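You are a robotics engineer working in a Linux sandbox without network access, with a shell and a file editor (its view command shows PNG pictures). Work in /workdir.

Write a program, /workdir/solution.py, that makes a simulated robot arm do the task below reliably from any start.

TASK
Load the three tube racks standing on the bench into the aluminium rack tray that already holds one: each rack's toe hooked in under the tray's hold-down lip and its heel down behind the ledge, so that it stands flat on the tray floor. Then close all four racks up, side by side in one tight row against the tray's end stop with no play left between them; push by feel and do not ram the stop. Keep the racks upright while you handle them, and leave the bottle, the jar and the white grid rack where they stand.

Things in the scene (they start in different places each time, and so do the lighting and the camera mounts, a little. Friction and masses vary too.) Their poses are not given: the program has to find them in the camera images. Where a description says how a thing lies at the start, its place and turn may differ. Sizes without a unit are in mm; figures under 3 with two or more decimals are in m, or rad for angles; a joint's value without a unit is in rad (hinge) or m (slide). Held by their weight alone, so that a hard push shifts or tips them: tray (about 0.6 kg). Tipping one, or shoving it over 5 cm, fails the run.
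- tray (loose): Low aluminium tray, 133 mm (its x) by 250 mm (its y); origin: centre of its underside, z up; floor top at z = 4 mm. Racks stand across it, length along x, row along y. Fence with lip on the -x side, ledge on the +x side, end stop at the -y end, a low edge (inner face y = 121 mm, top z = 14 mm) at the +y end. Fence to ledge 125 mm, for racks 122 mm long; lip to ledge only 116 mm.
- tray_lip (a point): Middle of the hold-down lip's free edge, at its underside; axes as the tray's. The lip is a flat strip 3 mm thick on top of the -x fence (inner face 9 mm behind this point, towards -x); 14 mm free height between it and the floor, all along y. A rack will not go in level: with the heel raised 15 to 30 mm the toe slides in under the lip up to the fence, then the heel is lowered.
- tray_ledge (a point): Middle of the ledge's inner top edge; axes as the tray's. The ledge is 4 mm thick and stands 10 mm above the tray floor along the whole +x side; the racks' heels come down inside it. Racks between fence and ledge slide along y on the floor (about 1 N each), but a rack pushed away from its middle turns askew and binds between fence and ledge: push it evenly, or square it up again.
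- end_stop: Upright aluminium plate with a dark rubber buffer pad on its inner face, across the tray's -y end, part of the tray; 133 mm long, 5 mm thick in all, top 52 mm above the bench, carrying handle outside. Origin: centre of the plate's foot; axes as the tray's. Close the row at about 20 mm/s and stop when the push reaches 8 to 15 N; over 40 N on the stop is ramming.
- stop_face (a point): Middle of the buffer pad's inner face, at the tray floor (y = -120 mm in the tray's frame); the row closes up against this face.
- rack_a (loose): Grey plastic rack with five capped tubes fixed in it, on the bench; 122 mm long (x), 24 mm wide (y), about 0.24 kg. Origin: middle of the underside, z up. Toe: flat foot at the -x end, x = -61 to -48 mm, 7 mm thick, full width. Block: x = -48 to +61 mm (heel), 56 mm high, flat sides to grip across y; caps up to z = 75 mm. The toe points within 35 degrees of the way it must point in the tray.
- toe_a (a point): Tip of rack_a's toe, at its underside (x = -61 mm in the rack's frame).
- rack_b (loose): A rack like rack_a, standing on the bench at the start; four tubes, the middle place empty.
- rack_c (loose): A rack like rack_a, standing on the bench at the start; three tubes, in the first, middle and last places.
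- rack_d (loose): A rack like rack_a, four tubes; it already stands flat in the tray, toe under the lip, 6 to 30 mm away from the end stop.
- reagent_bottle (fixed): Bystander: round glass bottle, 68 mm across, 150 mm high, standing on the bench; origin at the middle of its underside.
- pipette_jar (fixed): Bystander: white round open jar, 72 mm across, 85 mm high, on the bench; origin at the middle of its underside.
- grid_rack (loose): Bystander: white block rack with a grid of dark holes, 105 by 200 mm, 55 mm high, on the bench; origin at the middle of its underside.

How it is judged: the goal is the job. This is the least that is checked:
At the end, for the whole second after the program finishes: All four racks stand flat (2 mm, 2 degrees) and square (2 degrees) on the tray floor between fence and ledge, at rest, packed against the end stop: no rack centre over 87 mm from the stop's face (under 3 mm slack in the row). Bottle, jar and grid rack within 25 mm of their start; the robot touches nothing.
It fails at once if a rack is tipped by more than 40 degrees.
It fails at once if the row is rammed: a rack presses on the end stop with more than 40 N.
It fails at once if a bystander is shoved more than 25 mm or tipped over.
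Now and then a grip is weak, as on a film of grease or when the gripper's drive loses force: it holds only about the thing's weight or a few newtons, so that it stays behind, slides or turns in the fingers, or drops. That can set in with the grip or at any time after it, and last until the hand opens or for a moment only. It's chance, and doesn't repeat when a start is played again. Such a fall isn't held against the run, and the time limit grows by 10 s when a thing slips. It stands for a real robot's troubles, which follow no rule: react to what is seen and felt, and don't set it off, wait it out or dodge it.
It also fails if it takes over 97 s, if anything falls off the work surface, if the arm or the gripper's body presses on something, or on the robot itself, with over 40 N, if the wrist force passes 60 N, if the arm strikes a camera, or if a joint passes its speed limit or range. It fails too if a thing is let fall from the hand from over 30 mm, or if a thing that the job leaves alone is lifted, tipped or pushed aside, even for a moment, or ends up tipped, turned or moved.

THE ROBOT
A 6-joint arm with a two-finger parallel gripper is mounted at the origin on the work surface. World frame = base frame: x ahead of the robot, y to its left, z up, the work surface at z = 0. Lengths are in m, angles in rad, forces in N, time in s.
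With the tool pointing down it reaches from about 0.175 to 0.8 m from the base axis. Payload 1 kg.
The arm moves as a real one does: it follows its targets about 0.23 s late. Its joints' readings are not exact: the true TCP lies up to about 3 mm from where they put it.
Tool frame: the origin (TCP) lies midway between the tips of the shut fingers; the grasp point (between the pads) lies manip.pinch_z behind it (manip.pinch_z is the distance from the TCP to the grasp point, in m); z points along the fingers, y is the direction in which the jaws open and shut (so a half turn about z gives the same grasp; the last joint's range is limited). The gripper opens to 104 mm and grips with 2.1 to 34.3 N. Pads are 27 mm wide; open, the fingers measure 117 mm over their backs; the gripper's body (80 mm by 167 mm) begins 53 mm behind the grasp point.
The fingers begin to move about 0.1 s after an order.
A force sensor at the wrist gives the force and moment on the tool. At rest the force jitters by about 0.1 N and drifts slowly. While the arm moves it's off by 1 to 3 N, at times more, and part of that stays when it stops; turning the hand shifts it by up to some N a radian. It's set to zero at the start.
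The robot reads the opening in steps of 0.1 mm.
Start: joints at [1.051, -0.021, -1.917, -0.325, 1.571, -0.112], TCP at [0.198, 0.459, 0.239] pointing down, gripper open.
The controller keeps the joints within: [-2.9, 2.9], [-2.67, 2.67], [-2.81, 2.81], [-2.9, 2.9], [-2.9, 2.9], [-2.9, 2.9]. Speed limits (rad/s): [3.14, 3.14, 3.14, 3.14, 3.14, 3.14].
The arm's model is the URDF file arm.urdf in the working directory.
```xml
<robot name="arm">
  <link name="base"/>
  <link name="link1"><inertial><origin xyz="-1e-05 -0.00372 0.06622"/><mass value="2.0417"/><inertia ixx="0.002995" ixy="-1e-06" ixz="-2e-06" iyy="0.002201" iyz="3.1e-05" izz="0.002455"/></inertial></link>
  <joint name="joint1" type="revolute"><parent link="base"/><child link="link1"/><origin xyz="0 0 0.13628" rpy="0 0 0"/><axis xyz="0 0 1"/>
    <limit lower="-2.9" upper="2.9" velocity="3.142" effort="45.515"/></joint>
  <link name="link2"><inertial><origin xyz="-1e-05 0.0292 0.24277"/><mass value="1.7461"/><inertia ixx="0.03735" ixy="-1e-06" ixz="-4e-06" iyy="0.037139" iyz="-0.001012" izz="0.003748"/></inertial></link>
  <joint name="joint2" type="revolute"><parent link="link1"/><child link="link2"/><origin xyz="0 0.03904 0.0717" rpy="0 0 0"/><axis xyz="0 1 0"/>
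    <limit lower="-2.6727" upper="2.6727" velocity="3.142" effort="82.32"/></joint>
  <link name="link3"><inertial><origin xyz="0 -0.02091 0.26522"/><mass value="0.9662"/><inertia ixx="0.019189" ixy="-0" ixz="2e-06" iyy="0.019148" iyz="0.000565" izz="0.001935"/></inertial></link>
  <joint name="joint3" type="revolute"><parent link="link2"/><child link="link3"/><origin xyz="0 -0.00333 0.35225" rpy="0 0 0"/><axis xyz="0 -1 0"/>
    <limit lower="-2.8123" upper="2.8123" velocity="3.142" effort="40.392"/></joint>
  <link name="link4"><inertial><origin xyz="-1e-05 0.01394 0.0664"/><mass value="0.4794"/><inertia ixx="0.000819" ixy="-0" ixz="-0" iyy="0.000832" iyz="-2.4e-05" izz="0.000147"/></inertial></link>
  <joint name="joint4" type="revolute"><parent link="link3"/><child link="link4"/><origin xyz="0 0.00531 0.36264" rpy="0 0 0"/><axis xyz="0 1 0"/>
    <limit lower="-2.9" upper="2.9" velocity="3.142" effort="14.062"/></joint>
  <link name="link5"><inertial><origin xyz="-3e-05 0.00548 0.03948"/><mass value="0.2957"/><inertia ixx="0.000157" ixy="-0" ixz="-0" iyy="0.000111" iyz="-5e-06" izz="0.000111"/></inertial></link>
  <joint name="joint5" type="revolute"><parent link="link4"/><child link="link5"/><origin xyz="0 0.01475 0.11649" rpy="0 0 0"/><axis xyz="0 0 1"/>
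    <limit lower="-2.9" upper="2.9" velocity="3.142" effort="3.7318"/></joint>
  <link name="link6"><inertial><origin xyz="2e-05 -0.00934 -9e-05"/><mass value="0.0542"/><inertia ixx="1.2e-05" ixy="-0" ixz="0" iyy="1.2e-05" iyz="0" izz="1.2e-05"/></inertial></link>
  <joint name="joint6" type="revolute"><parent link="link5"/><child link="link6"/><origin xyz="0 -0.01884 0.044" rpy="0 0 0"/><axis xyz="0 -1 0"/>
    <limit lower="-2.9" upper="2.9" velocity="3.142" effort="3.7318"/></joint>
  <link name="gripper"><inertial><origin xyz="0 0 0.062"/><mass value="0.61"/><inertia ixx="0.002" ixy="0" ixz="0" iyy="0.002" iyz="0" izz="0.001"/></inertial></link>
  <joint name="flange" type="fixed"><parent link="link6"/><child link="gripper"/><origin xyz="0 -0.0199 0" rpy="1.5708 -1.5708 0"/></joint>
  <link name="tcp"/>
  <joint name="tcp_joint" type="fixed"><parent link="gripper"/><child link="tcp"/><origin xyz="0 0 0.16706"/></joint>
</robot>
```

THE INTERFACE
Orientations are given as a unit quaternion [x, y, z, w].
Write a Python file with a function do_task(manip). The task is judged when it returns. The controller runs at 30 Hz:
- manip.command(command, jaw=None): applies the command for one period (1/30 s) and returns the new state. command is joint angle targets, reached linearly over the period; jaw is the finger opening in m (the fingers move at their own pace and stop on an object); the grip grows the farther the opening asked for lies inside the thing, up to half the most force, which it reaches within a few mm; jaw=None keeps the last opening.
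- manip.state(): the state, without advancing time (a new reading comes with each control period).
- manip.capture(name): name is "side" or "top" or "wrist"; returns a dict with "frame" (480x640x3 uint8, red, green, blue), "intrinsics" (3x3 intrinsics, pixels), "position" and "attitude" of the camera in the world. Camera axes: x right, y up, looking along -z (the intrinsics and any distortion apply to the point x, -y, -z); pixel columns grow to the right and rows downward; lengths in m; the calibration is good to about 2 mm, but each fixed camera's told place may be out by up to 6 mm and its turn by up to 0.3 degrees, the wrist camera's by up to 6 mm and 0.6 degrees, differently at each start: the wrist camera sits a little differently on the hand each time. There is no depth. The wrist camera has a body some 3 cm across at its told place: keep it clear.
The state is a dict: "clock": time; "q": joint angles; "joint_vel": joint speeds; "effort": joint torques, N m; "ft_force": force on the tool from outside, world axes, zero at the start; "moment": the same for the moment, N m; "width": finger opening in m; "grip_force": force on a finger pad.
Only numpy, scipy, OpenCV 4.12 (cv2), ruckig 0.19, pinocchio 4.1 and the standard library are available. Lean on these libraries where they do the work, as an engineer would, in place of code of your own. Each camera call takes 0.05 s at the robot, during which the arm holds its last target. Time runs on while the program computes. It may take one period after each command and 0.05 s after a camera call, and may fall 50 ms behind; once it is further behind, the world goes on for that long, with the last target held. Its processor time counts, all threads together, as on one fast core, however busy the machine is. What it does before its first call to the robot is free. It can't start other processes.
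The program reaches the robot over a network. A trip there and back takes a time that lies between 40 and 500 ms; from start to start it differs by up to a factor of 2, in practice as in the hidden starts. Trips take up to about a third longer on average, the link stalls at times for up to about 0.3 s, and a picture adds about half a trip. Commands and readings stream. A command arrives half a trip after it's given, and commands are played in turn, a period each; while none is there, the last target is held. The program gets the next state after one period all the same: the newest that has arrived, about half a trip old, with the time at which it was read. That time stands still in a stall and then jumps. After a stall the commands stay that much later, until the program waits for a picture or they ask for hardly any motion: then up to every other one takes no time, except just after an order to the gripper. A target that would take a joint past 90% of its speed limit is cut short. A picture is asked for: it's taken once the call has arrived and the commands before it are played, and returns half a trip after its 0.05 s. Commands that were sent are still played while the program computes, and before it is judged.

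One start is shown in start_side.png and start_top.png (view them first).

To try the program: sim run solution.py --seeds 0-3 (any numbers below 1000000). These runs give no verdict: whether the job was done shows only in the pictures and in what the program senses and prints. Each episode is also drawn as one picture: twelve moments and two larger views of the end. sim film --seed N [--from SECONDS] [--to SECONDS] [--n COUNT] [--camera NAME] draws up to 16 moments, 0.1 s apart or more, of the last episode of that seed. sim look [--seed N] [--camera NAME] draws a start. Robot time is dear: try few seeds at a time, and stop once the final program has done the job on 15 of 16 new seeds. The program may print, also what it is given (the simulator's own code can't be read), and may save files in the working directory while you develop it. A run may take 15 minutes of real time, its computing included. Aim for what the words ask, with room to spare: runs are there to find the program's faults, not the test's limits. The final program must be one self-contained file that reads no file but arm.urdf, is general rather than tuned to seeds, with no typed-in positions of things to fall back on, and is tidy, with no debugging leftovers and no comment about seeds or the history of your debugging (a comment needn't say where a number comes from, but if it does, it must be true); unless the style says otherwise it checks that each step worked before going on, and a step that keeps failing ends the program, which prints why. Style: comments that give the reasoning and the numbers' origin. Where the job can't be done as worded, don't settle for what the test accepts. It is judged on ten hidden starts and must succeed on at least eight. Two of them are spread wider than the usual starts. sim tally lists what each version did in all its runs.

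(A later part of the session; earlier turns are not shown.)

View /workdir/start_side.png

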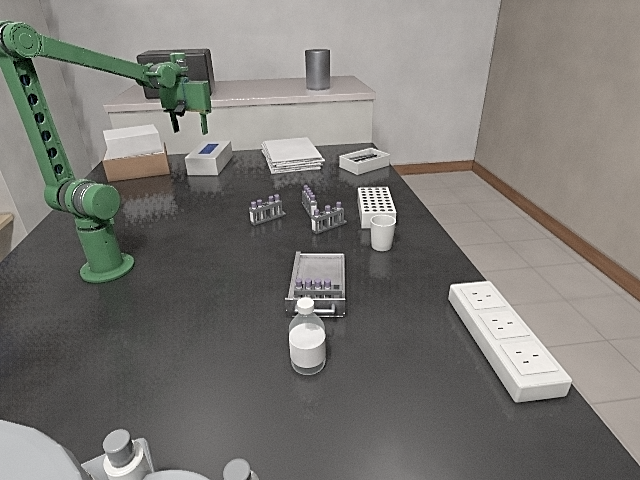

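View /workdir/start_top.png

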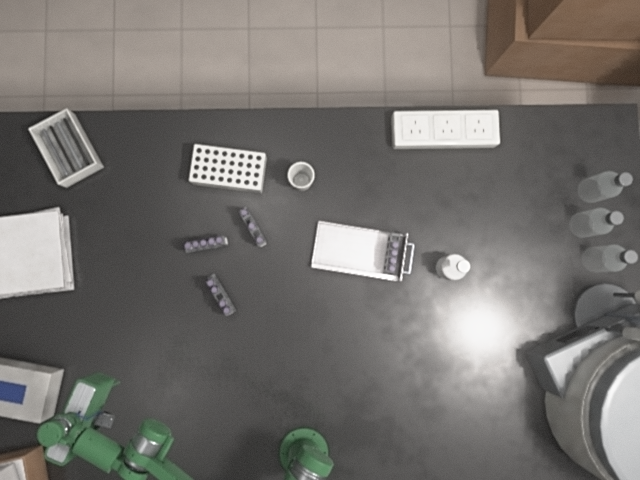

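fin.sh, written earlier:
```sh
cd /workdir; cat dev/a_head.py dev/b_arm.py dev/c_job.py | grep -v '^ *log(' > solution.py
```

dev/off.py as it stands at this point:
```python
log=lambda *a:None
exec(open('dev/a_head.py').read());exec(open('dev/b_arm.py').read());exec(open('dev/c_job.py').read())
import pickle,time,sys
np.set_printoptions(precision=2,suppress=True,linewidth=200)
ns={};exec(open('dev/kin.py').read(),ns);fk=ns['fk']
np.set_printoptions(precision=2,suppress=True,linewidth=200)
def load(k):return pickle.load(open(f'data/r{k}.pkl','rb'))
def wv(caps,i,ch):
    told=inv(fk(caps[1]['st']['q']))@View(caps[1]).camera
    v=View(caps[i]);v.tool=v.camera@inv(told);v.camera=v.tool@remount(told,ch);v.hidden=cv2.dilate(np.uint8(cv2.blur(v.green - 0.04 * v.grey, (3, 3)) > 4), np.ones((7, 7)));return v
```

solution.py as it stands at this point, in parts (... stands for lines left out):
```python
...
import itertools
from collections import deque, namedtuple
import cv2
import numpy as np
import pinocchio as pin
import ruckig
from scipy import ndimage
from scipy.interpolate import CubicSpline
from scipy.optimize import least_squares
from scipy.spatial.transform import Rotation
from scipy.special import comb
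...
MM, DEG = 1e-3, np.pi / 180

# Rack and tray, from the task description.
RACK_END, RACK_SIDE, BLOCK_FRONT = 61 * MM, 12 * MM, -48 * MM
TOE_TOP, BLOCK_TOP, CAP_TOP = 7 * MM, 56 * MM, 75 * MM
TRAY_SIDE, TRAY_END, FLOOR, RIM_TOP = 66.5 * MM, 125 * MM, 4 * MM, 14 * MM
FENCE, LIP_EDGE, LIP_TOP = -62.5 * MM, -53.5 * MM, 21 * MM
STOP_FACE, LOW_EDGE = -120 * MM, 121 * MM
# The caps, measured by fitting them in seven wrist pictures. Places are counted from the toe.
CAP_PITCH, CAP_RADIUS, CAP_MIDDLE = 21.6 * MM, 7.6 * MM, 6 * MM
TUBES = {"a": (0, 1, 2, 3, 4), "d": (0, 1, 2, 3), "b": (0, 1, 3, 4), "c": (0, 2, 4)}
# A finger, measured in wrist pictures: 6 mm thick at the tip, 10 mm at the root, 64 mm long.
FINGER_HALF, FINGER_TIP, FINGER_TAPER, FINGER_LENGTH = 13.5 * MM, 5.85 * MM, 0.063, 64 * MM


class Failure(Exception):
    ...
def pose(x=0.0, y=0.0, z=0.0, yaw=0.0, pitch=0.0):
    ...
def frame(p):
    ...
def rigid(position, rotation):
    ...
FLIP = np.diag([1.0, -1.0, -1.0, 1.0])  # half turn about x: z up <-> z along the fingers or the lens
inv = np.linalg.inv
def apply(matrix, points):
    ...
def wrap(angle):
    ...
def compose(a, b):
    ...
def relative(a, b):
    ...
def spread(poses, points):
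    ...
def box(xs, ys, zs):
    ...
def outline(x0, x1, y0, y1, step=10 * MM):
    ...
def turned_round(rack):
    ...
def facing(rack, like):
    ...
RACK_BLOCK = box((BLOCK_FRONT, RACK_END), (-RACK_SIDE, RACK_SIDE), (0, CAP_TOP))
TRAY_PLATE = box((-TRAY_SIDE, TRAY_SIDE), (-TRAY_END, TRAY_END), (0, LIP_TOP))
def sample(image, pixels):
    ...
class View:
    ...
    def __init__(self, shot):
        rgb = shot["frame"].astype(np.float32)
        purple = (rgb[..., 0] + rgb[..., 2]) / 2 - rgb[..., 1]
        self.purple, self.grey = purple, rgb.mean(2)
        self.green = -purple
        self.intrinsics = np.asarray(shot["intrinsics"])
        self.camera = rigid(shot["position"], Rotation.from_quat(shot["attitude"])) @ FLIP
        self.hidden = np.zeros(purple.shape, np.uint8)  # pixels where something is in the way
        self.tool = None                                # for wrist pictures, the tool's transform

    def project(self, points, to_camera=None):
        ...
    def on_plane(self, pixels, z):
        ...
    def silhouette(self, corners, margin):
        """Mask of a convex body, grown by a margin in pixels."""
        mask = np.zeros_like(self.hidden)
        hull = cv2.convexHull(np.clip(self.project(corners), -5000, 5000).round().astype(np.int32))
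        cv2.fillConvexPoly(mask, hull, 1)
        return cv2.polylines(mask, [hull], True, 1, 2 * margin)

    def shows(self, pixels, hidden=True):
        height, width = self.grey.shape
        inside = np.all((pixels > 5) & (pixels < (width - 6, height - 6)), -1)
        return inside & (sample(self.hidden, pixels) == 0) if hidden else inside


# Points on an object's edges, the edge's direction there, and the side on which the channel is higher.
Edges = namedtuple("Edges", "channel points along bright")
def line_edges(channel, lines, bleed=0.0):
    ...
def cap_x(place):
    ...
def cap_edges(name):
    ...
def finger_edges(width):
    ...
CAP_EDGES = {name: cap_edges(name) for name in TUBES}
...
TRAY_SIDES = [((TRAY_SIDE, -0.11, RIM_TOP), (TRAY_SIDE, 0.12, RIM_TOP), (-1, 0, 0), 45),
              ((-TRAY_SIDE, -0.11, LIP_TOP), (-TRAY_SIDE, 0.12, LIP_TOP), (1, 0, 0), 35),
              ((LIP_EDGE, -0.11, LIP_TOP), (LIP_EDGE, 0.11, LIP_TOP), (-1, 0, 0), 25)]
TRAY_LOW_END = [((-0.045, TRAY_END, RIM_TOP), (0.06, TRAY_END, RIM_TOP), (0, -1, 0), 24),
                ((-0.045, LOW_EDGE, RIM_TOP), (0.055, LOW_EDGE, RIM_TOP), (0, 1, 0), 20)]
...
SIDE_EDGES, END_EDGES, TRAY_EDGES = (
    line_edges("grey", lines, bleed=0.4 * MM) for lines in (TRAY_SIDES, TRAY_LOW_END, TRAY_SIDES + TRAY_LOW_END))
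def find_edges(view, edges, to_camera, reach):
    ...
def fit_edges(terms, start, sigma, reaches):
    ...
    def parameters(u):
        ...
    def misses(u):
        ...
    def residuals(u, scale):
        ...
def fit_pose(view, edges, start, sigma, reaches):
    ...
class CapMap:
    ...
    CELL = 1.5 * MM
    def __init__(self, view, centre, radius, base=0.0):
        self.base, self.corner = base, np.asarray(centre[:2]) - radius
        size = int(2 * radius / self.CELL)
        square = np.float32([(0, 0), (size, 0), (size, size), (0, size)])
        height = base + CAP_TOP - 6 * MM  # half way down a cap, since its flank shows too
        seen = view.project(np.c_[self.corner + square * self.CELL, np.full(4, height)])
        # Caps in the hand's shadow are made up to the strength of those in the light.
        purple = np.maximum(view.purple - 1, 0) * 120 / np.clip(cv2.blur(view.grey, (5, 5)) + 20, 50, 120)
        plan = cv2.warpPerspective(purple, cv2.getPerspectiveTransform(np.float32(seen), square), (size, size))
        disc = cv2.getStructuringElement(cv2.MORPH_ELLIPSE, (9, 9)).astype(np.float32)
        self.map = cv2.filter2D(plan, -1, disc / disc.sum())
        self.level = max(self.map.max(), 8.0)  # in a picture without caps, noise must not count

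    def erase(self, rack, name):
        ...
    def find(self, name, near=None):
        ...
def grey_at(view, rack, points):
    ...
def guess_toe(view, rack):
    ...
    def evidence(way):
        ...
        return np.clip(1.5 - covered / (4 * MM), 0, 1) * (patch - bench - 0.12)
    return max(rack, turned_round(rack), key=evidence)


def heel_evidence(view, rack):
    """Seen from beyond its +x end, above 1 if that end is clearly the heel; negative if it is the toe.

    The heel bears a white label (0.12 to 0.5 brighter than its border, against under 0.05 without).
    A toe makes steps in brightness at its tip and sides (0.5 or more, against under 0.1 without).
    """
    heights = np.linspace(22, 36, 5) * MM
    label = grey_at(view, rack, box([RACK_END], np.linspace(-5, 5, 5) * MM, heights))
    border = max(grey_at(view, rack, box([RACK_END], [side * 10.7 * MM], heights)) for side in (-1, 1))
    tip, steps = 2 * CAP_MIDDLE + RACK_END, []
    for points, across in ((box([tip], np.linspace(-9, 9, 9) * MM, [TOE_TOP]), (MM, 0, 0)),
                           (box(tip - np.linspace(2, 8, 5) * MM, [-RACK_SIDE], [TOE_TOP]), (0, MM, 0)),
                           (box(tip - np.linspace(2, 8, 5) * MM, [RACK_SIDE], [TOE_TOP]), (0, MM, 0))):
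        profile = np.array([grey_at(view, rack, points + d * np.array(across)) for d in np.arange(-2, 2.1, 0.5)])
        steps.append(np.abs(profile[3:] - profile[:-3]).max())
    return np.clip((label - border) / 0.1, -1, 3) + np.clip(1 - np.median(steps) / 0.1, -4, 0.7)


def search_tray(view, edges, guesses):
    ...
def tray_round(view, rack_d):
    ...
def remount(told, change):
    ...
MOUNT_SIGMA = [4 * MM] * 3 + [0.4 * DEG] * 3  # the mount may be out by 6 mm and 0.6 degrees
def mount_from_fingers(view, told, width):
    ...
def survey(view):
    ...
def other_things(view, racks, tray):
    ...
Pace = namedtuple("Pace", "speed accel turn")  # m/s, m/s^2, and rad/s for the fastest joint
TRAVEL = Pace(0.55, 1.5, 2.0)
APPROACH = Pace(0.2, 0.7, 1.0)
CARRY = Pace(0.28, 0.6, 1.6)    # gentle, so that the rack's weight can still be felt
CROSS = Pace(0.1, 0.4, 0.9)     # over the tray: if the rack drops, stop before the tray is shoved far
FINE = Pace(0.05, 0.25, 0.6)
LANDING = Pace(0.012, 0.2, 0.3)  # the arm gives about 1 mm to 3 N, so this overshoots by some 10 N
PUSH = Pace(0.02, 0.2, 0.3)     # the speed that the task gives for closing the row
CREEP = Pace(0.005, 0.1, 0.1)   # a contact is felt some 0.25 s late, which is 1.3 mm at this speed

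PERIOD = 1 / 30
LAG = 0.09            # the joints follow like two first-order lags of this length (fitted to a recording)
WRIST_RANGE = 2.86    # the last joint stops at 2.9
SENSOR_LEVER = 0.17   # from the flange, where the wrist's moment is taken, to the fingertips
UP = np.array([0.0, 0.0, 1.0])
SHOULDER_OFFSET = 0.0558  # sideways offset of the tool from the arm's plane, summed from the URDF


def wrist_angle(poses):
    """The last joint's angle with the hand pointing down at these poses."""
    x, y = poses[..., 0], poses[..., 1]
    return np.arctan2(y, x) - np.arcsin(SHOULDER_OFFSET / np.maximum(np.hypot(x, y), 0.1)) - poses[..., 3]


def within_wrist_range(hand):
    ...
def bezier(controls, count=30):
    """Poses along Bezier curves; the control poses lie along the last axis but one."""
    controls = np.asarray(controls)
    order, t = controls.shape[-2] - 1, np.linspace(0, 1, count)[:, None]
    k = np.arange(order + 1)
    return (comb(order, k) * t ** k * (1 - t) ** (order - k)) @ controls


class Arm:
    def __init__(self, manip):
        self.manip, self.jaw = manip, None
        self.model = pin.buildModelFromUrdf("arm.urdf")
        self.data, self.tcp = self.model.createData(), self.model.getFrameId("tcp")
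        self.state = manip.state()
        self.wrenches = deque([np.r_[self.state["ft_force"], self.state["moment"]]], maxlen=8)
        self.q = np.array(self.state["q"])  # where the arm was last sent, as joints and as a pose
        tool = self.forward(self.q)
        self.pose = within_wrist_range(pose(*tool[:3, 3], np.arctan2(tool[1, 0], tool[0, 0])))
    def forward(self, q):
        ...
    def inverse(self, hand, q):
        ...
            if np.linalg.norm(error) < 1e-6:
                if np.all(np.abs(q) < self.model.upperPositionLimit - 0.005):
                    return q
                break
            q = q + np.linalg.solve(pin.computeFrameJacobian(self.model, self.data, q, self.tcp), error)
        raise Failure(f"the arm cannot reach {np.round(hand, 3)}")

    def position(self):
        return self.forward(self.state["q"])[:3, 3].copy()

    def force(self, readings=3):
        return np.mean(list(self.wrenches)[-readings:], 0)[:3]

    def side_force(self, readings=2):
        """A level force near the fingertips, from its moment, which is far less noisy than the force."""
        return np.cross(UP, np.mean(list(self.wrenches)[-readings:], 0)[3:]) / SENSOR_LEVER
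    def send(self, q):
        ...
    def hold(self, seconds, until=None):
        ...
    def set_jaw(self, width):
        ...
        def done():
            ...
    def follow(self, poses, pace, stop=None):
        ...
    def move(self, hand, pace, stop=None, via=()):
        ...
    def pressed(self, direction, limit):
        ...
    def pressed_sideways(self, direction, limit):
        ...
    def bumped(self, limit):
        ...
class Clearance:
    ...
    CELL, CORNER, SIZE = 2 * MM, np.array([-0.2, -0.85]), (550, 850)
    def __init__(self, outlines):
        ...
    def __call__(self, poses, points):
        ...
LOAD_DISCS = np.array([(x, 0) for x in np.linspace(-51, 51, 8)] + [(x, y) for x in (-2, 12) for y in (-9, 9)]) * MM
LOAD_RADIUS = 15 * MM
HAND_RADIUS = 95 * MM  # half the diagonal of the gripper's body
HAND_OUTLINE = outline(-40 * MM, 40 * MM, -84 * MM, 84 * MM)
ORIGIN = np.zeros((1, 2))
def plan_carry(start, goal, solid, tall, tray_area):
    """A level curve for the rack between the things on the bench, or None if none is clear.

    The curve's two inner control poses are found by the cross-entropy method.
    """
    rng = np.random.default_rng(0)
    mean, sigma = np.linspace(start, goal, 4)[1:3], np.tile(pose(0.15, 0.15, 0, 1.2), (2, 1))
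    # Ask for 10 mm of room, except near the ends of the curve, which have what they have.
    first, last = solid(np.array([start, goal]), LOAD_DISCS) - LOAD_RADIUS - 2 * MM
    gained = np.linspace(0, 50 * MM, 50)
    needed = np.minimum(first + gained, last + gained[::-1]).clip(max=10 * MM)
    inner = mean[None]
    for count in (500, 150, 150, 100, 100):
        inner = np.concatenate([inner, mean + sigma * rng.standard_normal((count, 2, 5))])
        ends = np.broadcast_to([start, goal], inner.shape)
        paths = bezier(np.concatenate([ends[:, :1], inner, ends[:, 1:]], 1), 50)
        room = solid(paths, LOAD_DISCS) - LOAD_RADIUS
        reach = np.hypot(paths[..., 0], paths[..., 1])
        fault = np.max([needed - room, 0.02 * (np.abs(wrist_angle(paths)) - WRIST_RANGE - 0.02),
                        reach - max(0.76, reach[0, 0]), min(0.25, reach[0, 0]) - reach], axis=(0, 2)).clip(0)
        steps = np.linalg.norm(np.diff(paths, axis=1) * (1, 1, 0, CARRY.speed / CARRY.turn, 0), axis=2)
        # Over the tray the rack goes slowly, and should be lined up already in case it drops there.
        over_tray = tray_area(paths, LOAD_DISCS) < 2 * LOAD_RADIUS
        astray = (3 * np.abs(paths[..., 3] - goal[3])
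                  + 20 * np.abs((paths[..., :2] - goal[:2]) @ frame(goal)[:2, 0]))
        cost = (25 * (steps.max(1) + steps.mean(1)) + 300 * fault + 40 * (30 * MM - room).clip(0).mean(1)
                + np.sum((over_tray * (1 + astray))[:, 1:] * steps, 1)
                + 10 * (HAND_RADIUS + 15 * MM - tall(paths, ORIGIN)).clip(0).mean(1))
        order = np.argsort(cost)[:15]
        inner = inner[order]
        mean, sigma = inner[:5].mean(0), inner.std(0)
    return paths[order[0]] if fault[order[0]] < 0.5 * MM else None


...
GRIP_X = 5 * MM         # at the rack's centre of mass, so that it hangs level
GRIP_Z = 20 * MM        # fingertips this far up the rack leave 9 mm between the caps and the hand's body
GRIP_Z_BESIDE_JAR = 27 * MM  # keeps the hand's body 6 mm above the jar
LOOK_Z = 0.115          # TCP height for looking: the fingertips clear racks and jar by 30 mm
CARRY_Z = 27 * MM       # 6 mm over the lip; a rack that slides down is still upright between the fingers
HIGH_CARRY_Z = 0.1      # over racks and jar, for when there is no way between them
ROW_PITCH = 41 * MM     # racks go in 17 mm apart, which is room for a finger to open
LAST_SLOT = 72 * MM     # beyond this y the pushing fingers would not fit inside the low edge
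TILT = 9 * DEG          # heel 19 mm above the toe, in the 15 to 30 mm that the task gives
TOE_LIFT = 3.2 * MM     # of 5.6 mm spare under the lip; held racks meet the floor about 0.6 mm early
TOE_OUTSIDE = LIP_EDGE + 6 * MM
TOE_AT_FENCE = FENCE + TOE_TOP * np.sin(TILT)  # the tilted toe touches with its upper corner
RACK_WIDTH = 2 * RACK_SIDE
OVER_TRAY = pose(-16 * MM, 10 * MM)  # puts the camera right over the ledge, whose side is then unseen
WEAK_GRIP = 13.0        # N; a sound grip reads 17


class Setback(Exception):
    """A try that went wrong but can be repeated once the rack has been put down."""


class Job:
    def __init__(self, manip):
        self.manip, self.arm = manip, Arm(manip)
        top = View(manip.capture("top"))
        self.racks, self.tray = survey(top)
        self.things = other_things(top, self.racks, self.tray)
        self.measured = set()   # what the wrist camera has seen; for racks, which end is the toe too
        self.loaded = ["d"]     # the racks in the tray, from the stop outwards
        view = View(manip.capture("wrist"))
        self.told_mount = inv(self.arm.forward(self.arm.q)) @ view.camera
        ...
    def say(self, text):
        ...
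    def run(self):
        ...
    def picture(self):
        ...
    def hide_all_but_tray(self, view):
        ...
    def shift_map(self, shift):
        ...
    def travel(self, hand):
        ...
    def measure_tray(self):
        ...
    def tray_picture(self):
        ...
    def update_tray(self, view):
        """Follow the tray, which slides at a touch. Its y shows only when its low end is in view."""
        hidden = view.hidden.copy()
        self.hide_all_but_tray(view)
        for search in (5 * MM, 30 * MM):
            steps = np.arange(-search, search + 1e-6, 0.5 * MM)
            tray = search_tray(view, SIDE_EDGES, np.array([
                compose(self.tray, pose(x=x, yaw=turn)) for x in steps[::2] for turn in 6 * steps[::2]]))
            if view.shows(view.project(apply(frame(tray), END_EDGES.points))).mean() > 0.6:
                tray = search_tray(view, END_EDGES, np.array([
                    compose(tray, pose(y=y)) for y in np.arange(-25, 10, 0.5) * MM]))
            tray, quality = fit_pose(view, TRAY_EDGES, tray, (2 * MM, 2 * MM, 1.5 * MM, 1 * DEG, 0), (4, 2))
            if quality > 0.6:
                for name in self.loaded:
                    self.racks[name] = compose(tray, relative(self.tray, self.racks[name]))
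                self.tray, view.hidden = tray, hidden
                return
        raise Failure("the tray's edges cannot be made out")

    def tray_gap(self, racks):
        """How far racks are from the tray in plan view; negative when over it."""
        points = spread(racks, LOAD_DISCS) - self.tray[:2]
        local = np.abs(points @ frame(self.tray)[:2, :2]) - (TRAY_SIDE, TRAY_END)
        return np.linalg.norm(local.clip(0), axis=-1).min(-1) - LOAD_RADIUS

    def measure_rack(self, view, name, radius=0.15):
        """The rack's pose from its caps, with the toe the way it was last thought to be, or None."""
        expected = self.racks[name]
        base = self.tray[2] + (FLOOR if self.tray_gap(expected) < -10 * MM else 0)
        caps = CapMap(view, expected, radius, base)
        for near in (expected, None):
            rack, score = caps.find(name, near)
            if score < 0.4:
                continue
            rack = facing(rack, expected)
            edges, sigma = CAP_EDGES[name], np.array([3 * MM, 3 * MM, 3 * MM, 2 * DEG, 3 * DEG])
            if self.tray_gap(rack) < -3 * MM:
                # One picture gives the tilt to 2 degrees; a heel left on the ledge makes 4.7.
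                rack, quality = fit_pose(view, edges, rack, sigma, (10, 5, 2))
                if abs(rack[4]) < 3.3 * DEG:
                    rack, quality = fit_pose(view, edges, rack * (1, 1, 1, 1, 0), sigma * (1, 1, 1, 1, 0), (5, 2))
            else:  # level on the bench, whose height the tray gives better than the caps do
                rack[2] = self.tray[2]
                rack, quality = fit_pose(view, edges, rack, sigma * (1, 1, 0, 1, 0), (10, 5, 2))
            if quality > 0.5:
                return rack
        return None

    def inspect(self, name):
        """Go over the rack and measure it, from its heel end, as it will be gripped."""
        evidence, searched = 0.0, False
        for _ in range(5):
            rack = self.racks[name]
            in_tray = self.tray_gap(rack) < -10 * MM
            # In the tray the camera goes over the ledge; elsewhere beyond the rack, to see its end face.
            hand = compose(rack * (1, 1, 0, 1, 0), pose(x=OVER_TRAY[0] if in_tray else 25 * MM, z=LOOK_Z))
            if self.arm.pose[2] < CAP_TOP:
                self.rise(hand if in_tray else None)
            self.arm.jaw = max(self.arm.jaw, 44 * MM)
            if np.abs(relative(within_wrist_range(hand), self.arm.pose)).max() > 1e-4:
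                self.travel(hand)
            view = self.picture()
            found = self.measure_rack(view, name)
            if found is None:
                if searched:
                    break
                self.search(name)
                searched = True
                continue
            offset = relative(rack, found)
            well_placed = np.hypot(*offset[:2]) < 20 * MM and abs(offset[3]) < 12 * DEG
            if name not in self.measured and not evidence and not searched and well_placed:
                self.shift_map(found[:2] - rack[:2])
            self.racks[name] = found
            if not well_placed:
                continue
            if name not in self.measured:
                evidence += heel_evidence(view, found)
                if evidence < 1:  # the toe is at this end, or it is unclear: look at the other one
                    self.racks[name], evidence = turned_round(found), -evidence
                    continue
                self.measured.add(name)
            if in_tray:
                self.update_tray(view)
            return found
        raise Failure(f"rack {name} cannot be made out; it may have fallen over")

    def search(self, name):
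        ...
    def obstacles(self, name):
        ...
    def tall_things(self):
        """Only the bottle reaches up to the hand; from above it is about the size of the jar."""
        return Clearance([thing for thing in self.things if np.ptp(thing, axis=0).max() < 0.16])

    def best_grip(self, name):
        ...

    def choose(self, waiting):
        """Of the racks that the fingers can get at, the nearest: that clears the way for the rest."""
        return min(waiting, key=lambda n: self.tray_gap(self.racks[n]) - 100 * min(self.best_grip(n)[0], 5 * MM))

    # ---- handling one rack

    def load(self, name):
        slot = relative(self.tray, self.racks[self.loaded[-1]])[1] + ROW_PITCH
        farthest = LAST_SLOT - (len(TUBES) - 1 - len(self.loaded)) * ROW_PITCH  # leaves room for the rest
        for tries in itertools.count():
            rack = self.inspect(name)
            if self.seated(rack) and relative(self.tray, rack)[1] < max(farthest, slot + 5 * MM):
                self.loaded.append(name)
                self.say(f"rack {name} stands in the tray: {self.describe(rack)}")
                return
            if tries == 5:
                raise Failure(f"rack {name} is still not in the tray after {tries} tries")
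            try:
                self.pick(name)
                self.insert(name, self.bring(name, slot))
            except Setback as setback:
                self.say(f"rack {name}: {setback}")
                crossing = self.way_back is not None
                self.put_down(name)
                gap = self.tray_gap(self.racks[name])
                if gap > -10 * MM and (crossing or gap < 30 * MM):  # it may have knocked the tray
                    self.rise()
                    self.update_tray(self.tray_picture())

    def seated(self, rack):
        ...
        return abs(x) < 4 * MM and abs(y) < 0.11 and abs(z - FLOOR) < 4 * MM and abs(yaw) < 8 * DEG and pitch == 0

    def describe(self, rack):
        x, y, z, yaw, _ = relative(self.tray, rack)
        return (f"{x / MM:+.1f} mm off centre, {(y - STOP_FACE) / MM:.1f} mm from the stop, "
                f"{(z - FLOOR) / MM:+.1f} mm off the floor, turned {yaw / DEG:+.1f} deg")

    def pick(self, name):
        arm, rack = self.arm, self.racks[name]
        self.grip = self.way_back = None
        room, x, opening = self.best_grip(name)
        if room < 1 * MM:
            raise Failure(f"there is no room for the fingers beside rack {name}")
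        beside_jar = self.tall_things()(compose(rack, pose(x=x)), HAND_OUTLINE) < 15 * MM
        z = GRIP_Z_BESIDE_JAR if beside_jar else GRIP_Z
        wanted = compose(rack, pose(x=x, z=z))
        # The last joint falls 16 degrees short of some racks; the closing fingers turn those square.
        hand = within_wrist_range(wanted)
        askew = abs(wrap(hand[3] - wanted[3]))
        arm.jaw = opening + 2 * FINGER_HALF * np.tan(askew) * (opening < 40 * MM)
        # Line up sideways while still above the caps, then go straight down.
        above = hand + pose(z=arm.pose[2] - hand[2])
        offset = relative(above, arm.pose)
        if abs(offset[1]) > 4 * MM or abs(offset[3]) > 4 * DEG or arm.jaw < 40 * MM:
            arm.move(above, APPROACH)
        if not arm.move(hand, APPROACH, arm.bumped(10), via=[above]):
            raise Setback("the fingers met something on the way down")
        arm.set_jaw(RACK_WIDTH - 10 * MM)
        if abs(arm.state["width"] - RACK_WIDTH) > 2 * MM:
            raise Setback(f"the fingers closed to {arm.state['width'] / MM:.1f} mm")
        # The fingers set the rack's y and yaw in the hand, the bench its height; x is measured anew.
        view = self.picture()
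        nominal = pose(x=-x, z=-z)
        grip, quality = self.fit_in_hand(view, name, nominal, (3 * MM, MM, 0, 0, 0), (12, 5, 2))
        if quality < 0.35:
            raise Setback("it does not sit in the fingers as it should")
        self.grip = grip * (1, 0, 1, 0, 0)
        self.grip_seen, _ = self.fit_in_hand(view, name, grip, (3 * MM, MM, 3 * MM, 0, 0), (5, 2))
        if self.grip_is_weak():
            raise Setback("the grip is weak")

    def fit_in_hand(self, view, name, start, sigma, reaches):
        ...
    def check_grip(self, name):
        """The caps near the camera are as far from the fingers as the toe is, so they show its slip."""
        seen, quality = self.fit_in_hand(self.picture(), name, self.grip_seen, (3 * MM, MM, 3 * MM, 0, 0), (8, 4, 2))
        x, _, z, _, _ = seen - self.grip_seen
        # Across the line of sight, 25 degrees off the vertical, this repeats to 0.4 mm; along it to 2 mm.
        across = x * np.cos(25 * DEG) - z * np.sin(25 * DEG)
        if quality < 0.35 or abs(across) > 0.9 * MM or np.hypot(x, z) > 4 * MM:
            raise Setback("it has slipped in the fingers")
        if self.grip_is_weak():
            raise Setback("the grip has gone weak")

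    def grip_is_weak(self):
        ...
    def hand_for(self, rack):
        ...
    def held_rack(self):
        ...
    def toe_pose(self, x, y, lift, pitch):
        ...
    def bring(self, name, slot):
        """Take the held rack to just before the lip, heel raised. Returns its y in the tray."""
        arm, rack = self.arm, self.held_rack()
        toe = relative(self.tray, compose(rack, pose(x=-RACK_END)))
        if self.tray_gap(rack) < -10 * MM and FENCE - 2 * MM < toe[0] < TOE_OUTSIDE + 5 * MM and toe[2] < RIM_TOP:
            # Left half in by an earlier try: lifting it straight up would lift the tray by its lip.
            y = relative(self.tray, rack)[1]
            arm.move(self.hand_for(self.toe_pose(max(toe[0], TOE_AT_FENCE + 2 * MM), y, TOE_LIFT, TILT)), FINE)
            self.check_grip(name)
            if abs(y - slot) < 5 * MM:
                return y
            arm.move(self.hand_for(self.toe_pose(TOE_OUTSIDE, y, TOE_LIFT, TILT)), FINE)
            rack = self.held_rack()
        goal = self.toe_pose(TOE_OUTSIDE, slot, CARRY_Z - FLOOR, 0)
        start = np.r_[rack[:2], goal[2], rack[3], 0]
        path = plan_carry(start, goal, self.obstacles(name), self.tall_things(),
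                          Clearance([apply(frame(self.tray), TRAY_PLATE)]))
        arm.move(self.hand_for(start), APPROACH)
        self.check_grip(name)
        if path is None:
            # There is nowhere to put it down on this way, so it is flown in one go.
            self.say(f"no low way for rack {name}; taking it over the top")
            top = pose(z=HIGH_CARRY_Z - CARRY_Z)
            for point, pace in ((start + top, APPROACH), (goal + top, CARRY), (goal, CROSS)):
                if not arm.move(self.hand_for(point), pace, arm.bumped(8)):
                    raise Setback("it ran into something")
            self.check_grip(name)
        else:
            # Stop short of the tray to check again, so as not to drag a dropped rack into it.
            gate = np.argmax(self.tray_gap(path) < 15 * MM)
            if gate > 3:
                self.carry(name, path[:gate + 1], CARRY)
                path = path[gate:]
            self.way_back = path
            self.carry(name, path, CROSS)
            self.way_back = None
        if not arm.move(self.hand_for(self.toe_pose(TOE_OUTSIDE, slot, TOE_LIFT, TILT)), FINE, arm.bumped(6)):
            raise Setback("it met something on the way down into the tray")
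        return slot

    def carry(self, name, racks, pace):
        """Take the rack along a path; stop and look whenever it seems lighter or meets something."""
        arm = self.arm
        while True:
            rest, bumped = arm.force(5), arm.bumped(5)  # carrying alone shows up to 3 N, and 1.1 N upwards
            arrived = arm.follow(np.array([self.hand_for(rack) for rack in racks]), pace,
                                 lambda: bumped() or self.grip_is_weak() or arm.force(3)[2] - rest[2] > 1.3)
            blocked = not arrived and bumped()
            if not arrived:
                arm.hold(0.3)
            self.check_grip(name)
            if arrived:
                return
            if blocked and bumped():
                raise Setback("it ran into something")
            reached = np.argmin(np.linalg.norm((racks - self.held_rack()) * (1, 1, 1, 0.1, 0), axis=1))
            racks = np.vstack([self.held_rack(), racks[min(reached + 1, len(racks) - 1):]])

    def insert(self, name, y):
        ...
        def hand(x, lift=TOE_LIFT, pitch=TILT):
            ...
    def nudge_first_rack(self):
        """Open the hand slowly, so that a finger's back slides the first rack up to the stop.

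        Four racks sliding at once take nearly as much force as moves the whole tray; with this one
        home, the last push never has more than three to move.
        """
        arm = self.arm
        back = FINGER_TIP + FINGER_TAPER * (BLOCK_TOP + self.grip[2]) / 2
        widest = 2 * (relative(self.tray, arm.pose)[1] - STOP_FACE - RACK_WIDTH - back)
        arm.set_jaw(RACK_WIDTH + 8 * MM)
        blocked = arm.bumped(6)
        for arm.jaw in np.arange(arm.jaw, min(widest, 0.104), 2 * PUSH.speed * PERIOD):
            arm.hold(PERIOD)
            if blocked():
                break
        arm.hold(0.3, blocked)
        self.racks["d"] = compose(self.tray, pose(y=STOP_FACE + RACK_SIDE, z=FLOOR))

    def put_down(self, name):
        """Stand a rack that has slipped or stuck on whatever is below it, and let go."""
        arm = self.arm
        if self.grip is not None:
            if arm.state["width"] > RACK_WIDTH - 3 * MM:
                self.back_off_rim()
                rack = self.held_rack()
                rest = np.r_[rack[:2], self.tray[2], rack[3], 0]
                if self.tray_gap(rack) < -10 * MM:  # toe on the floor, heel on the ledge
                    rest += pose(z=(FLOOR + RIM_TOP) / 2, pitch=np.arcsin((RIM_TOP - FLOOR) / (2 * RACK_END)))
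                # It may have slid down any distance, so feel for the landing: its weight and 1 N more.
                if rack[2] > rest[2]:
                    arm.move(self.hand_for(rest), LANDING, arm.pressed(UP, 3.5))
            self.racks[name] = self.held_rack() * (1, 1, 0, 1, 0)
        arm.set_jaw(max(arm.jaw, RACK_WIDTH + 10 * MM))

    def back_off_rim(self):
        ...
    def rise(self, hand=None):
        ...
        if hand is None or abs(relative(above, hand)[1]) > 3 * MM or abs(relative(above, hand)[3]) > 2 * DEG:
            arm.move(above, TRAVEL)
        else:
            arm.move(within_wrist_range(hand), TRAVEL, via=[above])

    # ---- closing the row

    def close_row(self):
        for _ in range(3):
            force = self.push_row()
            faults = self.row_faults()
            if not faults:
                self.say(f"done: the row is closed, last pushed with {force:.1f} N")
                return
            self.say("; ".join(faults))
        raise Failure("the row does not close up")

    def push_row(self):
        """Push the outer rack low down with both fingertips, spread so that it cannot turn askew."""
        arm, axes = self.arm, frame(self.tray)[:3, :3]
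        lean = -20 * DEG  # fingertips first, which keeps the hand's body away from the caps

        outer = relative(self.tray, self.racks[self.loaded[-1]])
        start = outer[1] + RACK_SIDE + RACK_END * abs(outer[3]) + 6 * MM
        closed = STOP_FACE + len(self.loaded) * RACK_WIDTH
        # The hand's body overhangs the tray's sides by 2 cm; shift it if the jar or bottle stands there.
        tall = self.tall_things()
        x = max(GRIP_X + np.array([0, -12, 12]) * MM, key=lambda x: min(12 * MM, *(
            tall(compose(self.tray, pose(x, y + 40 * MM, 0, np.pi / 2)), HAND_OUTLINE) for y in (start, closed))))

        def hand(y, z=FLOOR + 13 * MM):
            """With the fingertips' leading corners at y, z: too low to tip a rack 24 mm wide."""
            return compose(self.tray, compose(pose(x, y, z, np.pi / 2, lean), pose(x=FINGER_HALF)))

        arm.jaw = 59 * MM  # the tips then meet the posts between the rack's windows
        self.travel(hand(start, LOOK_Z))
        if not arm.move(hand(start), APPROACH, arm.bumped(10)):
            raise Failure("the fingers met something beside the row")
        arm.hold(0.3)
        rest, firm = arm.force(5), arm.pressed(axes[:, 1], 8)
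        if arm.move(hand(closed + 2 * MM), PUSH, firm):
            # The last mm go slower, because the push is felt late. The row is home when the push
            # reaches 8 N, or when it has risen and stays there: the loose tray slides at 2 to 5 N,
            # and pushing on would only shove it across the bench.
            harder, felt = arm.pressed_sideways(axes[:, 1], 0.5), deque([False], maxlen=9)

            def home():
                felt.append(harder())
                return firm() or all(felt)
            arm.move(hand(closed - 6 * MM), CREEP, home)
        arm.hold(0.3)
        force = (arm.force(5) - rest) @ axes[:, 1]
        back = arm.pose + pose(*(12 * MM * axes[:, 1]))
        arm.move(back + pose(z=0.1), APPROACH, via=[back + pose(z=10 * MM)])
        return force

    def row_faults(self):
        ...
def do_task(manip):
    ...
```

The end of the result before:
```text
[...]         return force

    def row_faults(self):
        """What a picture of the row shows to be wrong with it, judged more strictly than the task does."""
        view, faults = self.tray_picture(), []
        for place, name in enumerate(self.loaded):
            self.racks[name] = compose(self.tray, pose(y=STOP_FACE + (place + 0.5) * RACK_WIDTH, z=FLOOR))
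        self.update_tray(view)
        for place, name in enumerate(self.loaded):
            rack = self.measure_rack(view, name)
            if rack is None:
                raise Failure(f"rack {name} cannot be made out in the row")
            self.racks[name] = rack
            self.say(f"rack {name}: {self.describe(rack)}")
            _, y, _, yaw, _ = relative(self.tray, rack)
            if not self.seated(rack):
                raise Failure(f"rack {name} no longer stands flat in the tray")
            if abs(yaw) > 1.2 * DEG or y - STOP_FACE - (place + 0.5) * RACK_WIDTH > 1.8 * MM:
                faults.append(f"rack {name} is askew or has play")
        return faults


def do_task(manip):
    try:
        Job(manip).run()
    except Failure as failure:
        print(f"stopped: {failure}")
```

```bash
cd /workdir; python3 - <<'E'
exec(open('dev/sub.py').read())
sub('dev/a_head.py',[
("measured by fitting them in seven wrist pictures.","measured by fitting them in wrist pictures from several sides."),
("(0.12 to 0.5 brighter than its border, against under 0.05 without)","(0.1 to 0.5 brighter than its border, against under 0.05 without)"),
("(0.5 or more, against under 0.1 without)","(0.5 or more, against 0.15 or less without)"),
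("        self.tool = None                                # for wrist pictures, the tool's transform","        self.tool = self.width = None                   # for wrist pictures: the tool's transform and opening"),
("        self.map = cv2.filter2D(plan, -1, disc / disc.sum())\n","""        base_cell = tuple(int(c) for c in -self.corner / self.CELL)
        in_reach = cv2.circle(np.zeros_like(plan), base_cell, int(0.85 / self.CELL), 1, -1)  # no clutter beyond
        self.map = cv2.filter2D(plan * in_reach, -1, disc / disc.sum())
"""),
('''    def shows(self, pixels, hidden=True):
''','''    def shows(self, pixels, hidden=True):
        """Which pixels lie well inside the picture and, unless hidden is False, are not covered."""
'''),
])
sub('dev/b_arm.py',[(("    def position(self)","    def force("),""),
("UP = np.array([0.0, 0.0, 1.0])\nSHOULDER_OFFSET = 0.0558  # sideways offset of the tool from the arm's plane, summed from the URDF\n","SHOULDER_OFFSET = 0.0558  # sideways offset of the tool from the arm's plane, summed from the URDF\nUP = np.array([0.0, 0.0, 1.0])\n"),
("class Arm:\n",'class Arm:\n    """Streams smooth moves to the robot and keeps its latest readings."""\n\n'),
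("        fault = np.max(","        # Faults in m: too near a thing, the last joint out of range, or too near or far for the arm.\n        fault = np.max("),
("        cost = (25","        # The cost is about the path's length in m, plus what it lacks of a comfortable 30 mm of room.\n        cost = (25"),
])
sub('dev/c_job.py',[
("class Job:\n",'class Job:\n    """The steps of the task, with the best knowledge so far of where everything stands."""\n\n'),
("            in_tray = self.tray_gap(rack) < -10 * MM\n","            in_tray = name in self.measured and self.over_tray(rack)\n"),
("self.tray_gap(expected) < -10 * MM","self.over_tray(expected)"),("self.tray_gap(rack) < -10 * MM","self.over_tray(rack)"),
('''                gap = self.tray_gap(self.racks[name])
                if gap > -10 * MM and (crossing or gap < 30 * MM):  # it may have knocked the tray
''','''                rack = self.racks[name]
                if not self.over_tray(rack) and (crossing or self.tray_gap(rack) < 30 * MM):
                    # It may have knocked the tray, and the next look will not show that.
'''),
("    def measure_rack(self, view, name, radius=0.15):",'''    def over_tray(self, rack):
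        return self.tray_gap(rack) < -10 * MM

    def measure_rack(self, view, name):'''),("CapMap(view, expected, radius, base)","CapMap(view, expected, 0.15, base)"),
("if self.arm.pose[2] < CAP_TOP:","if self.arm.pose[2] < LOOK_Z - 10 * MM:"),
("        for search in (5 * MM, 30 * MM):\n","        # Last of all, settle for fewer edges near the old place: glare can wipe out one side.\n        for search, enough in ((5 * MM, 0.6), (30 * MM, 0.6), (5 * MM, 0.35)):\n"),
("            if quality > 0.6:\n                for name","            if quality > enough:\n                for name"),
('''"""Only the bottle reaches up to the hand; from above it is about the size of the jar."""''','''"""Bottle and jar, which can reach up to the hand's body: all that is smaller than the grid rack."""'''),("max() < 0.16]","max() < 0.19]"),
("this repeats to 0.4 mm; along it to 2 mm.","this repeats to about 0.5 mm; along it to 2."),
("carrying alone shows up to 3 N, and 1.1 N upwards","carrying alone shows about 3 N, and 1 N upwards"),
('''        for arm.jaw in np.arange(arm.jaw, min(widest, 0.104), 2 * PUSH.speed * PERIOD):
''','''        for opening in np.arange(arm.jaw, min(widest, 0.104), 2 * PUSH.speed * PERIOD):
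            arm.jaw = opening
'''),
("arm.set_jaw(max(arm.jaw, RACK_WIDTH + 10 * MM))",'arm.set_jaw(min(max(arm.state["width"], RACK_WIDTH) + 10 * MM, 0.1) if arm.jaw < RACK_WIDTH else arm.jaw)'),
("    def load(self, name):\n",'    def load(self, name):\n        """Look, and try again for as long as the rack is not seen standing in its place."""\n'),
("    def pick(self, name):\n",'    def pick(self, name):\n        """Grip the rack where it stands and note how it sits in the hand."""\n'),
("    def close_row(self):\n",'    def close_row(self):\n        """Push, look, and push again if there is still play."""\n'),
("        lean = -20 * DEG  # fingertips first, which keeps the hand's body away from the caps\n\n","        lean = -20 * DEG  # fingertips first, which keeps the hand's body away from the caps\n"),
])
sub('dev/c_job.py',[('''        arm.set_jaw(min(max(arm.state["width"], RACK_WIDTH) + 10 * MM, 0.1) if arm.jaw < RACK_WIDTH else arm.jaw)''','''        if arm.jaw < RACK_WIDTH:
            arm.set_jaw(max(arm.state["width"], RACK_WIDTH) + 10 * MM)''')])
E
echo "Arm.position=lambda s:s.forward(s.state['q'])[:3,3].copy()" >> dev/wrap.py
sh dev/fin.sh; awk 'length>120' solution.py; python3 dev/t2.py | head -8; sim run solution.py --seeds 1001-1004
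```

```text
[True, True, True]
[True, True, True]
[True, True, True]
[True, True, True]
1 [('a', [80, 5, 44], [40, 56]), ('c', [142, 5, 44], [89, 94]), ('b', [160, 5, 44], [65, 77])] 0.12
2 [('c', [59, 5, 44], [63, 27]), ('a', [107, 5, 44], [75, 85]), ('b', [102, 5, 44], [50, 41])] 0.12
3 [('a', [104, 5, 44], [58, 67]), ('c', [32, 5, 44], [32, 33]), ('b', [212, 5, 44], [89, 90])] 0.08
4 [('b', [34, 5, 44], [43, 39]), ('a', [156, 5, 44], [85, 85]), ('c', [182, 5, 44], [65, 55])] 0.1
seed 1001: ran (72.93 s, 0.13 s of it while the program computed)
  peaks (forces smoothed over 0.04 s; joint_speed as a share of its limit): {'wrist_N': 3.48, 'joint_speed': 0.64}
  printed:
      4.1 s  tray at x 0.590, y -0.201, turned 10.2 deg
     21.5 s  rack b stands in the tray: +1.4 mm off centre, 62.2 mm from the stop, +0.1 mm off the floor, turned +0.8 deg
     39.2 s  rack c stands in the tray: +1.2 mm off centre, 103.2 mm from the stop, -0.2 mm off the floor, turned -0.0 deg
     43.6 s  rack a: the grip is weak
     60.2 s  rack a stands in the tray: +0.7 mm off centre, 143.2 mm from the stop, -0.1 mm off the floor, turned -0.5 deg
     71.3 s  rack d: -0.3 mm off centre, 11.7 mm from the stop, +1.2 mm off the floor, turned +0.1 deg
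     71.3 s  rack b: +1.1 mm off centre, 35.3 mm from the stop, +0.5 mm off the floor, turned +0.1 deg
     71.3 s  rack c: +1.1 mm off centre, 59.3 mm from the stop, -0.2 mm off the floor, turned +0.0 deg
     71.3 s  rack a: -0.5 mm off centre, 83.5 mm from the stop, +0.2 mm off the floor, turned +0.0 deg
     71.3 s  done: the row is closed, last pushed with 2.9 N
seed 1002: ran (71.36 s, 0.23 s of it while the program computed)
  peaks (forces smoothed over 0.04 s; joint_speed as a share of its limit): {'wrist_N': 5.84, 'joint_speed': 0.64}
  printed:
      3.8 s  tray at x 0.485, y -0.120, turned -3.2 deg
     22.9 s  rack c stands in the tray: +1.3 mm off centre, 71.4 mm from the stop, -0.5 mm off the floor, turned +0.9 deg
     40.9 s  rack b stands in the tray: +1.4 mm off centre, 113.0 mm from the stop, -0.4 mm off the floor, turned -0.0 deg
     58.3 s  rack a stands in the tray: +1.3 mm off centre, 153.6 mm from the stop, -0.7 mm off the floor, turned -0.5 deg
     69.8 s  rack d: -0.6 mm off centre, 11.8 mm from the stop, -0.5 mm off the floor, turned -0.0 deg
     69.8 s  rack c: +0.8 mm off centre, 36.1 mm from the stop, -0.4 mm off the floor, turned +0.0 deg
     69.8 s  rack b: +1.1 mm off centre, 60.2 mm from the stop, -0.4 mm off the floor, turned +0.1 deg
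     69.8 s  rack a: +0.2 mm off centre, 84.2 mm from the stop, -0.7 mm off the floor, turned -0.0 deg
     69.8 s  done: the row is closed, last pushed with 3.4 N
seed 1003: ran (73.33 s, 0.24 s of it while the program computed)
  peaks (forces smoothed over 0.04 s; joint_speed as a share of its limit): {'wrist_N': 5.08, 'joint_speed': 0.64}
  printed:
      3.9 s  tray at x 0.455, y -0.230, turned 4.6 deg
     24.1 s  rack a stands in the tray: +0.8 mm off centre, 74.4 mm from the stop, +0.1 mm off the floor, turned +0.5 deg
     41.1 s  rack c stands in the tray: +0.7 mm off centre, 115.2 mm from the stop, -0.2 mm off the floor, turned -0.2 deg
     60.2 s  rack b stands in the tray: +1.4 mm off centre, 155.6 mm from the stop, -0.2 mm off the floor, turned -0.5 deg
     71.8 s  rack d: +0.2 mm off centre, 11.3 mm from the stop, +0.0 mm off the floor, turned -0.1 deg
     71.8 s  rack a: +0.7 mm off centre, 35.6 mm from the stop, +0.2 mm off the floor, turned +0.1 deg
     71.8 s  rack c: +0.7 mm off centre, 59.6 mm from the stop, -0.0 mm off the floor, turned +0.1 deg
     71.8 s  rack b: +0.9 mm off centre, 83.7 mm from the stop, -0.4 mm off the floor, turned +0.1 deg
     71.8 s  done: the row is closed, last pushed with 3.3 N
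seed 1004: ran (65.18 s, 0.2 s of it while the program computed)
  peaks (forces smoothed over 0.04 s; joint_speed as a share of its limit): {'wrist_N': 4.77, 'joint_speed': 0.62}
  printed:
      3.6 s  tray at x 0.458, y -0.148, turned -3.6 deg
     21.0 s  rack b stands in the tray: +0.6 mm off centre, 77.6 mm from the stop, -0.0 mm off the floor, turned +0.2 deg
     36.5 s  rack c stands in the tray: +0.5 mm off centre, 118.1 mm from the stop, -0.3 mm off the floor, turned -0.2 deg
     52.0 s  rack a stands in the tray: +0.3 mm off centre, 158.4 mm from the stop, -0.5 mm off the floor, turned -0.4 deg
     63.7 s  rack d: -0.4 mm off centre, 11.1 mm from the stop, +0.3 mm off the floor, turned -0.2 deg
     63.7 s  rack b: +0.3 mm off centre, 35.0 mm from the stop, -0.2 mm off the floor, turned +0.0 deg
     63.7 s  rack c: +0.4 mm off centre, 59.2 mm from the stop, -0.1 mm off the floor, turned +0.0 deg
     63.7 s  rack a: -0.1 mm off centre, 83.4 mm from the stop, -0.1 mm off the floor, turned +0.1 deg
     63.7 s  done: the row is closed, last pushed with 3.8 N
seed 1001 drawn, picture: /workdir/pics/film_45_1001.png
seed 1002 drawn, picture: /workdir/pics/film_45_1002.png
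seed 1003 drawn, picture: /workdir/pics/film_45_1003.png
seed 1004 drawn, picture: /workdir/pics/film_45_1004.png
4 run
```

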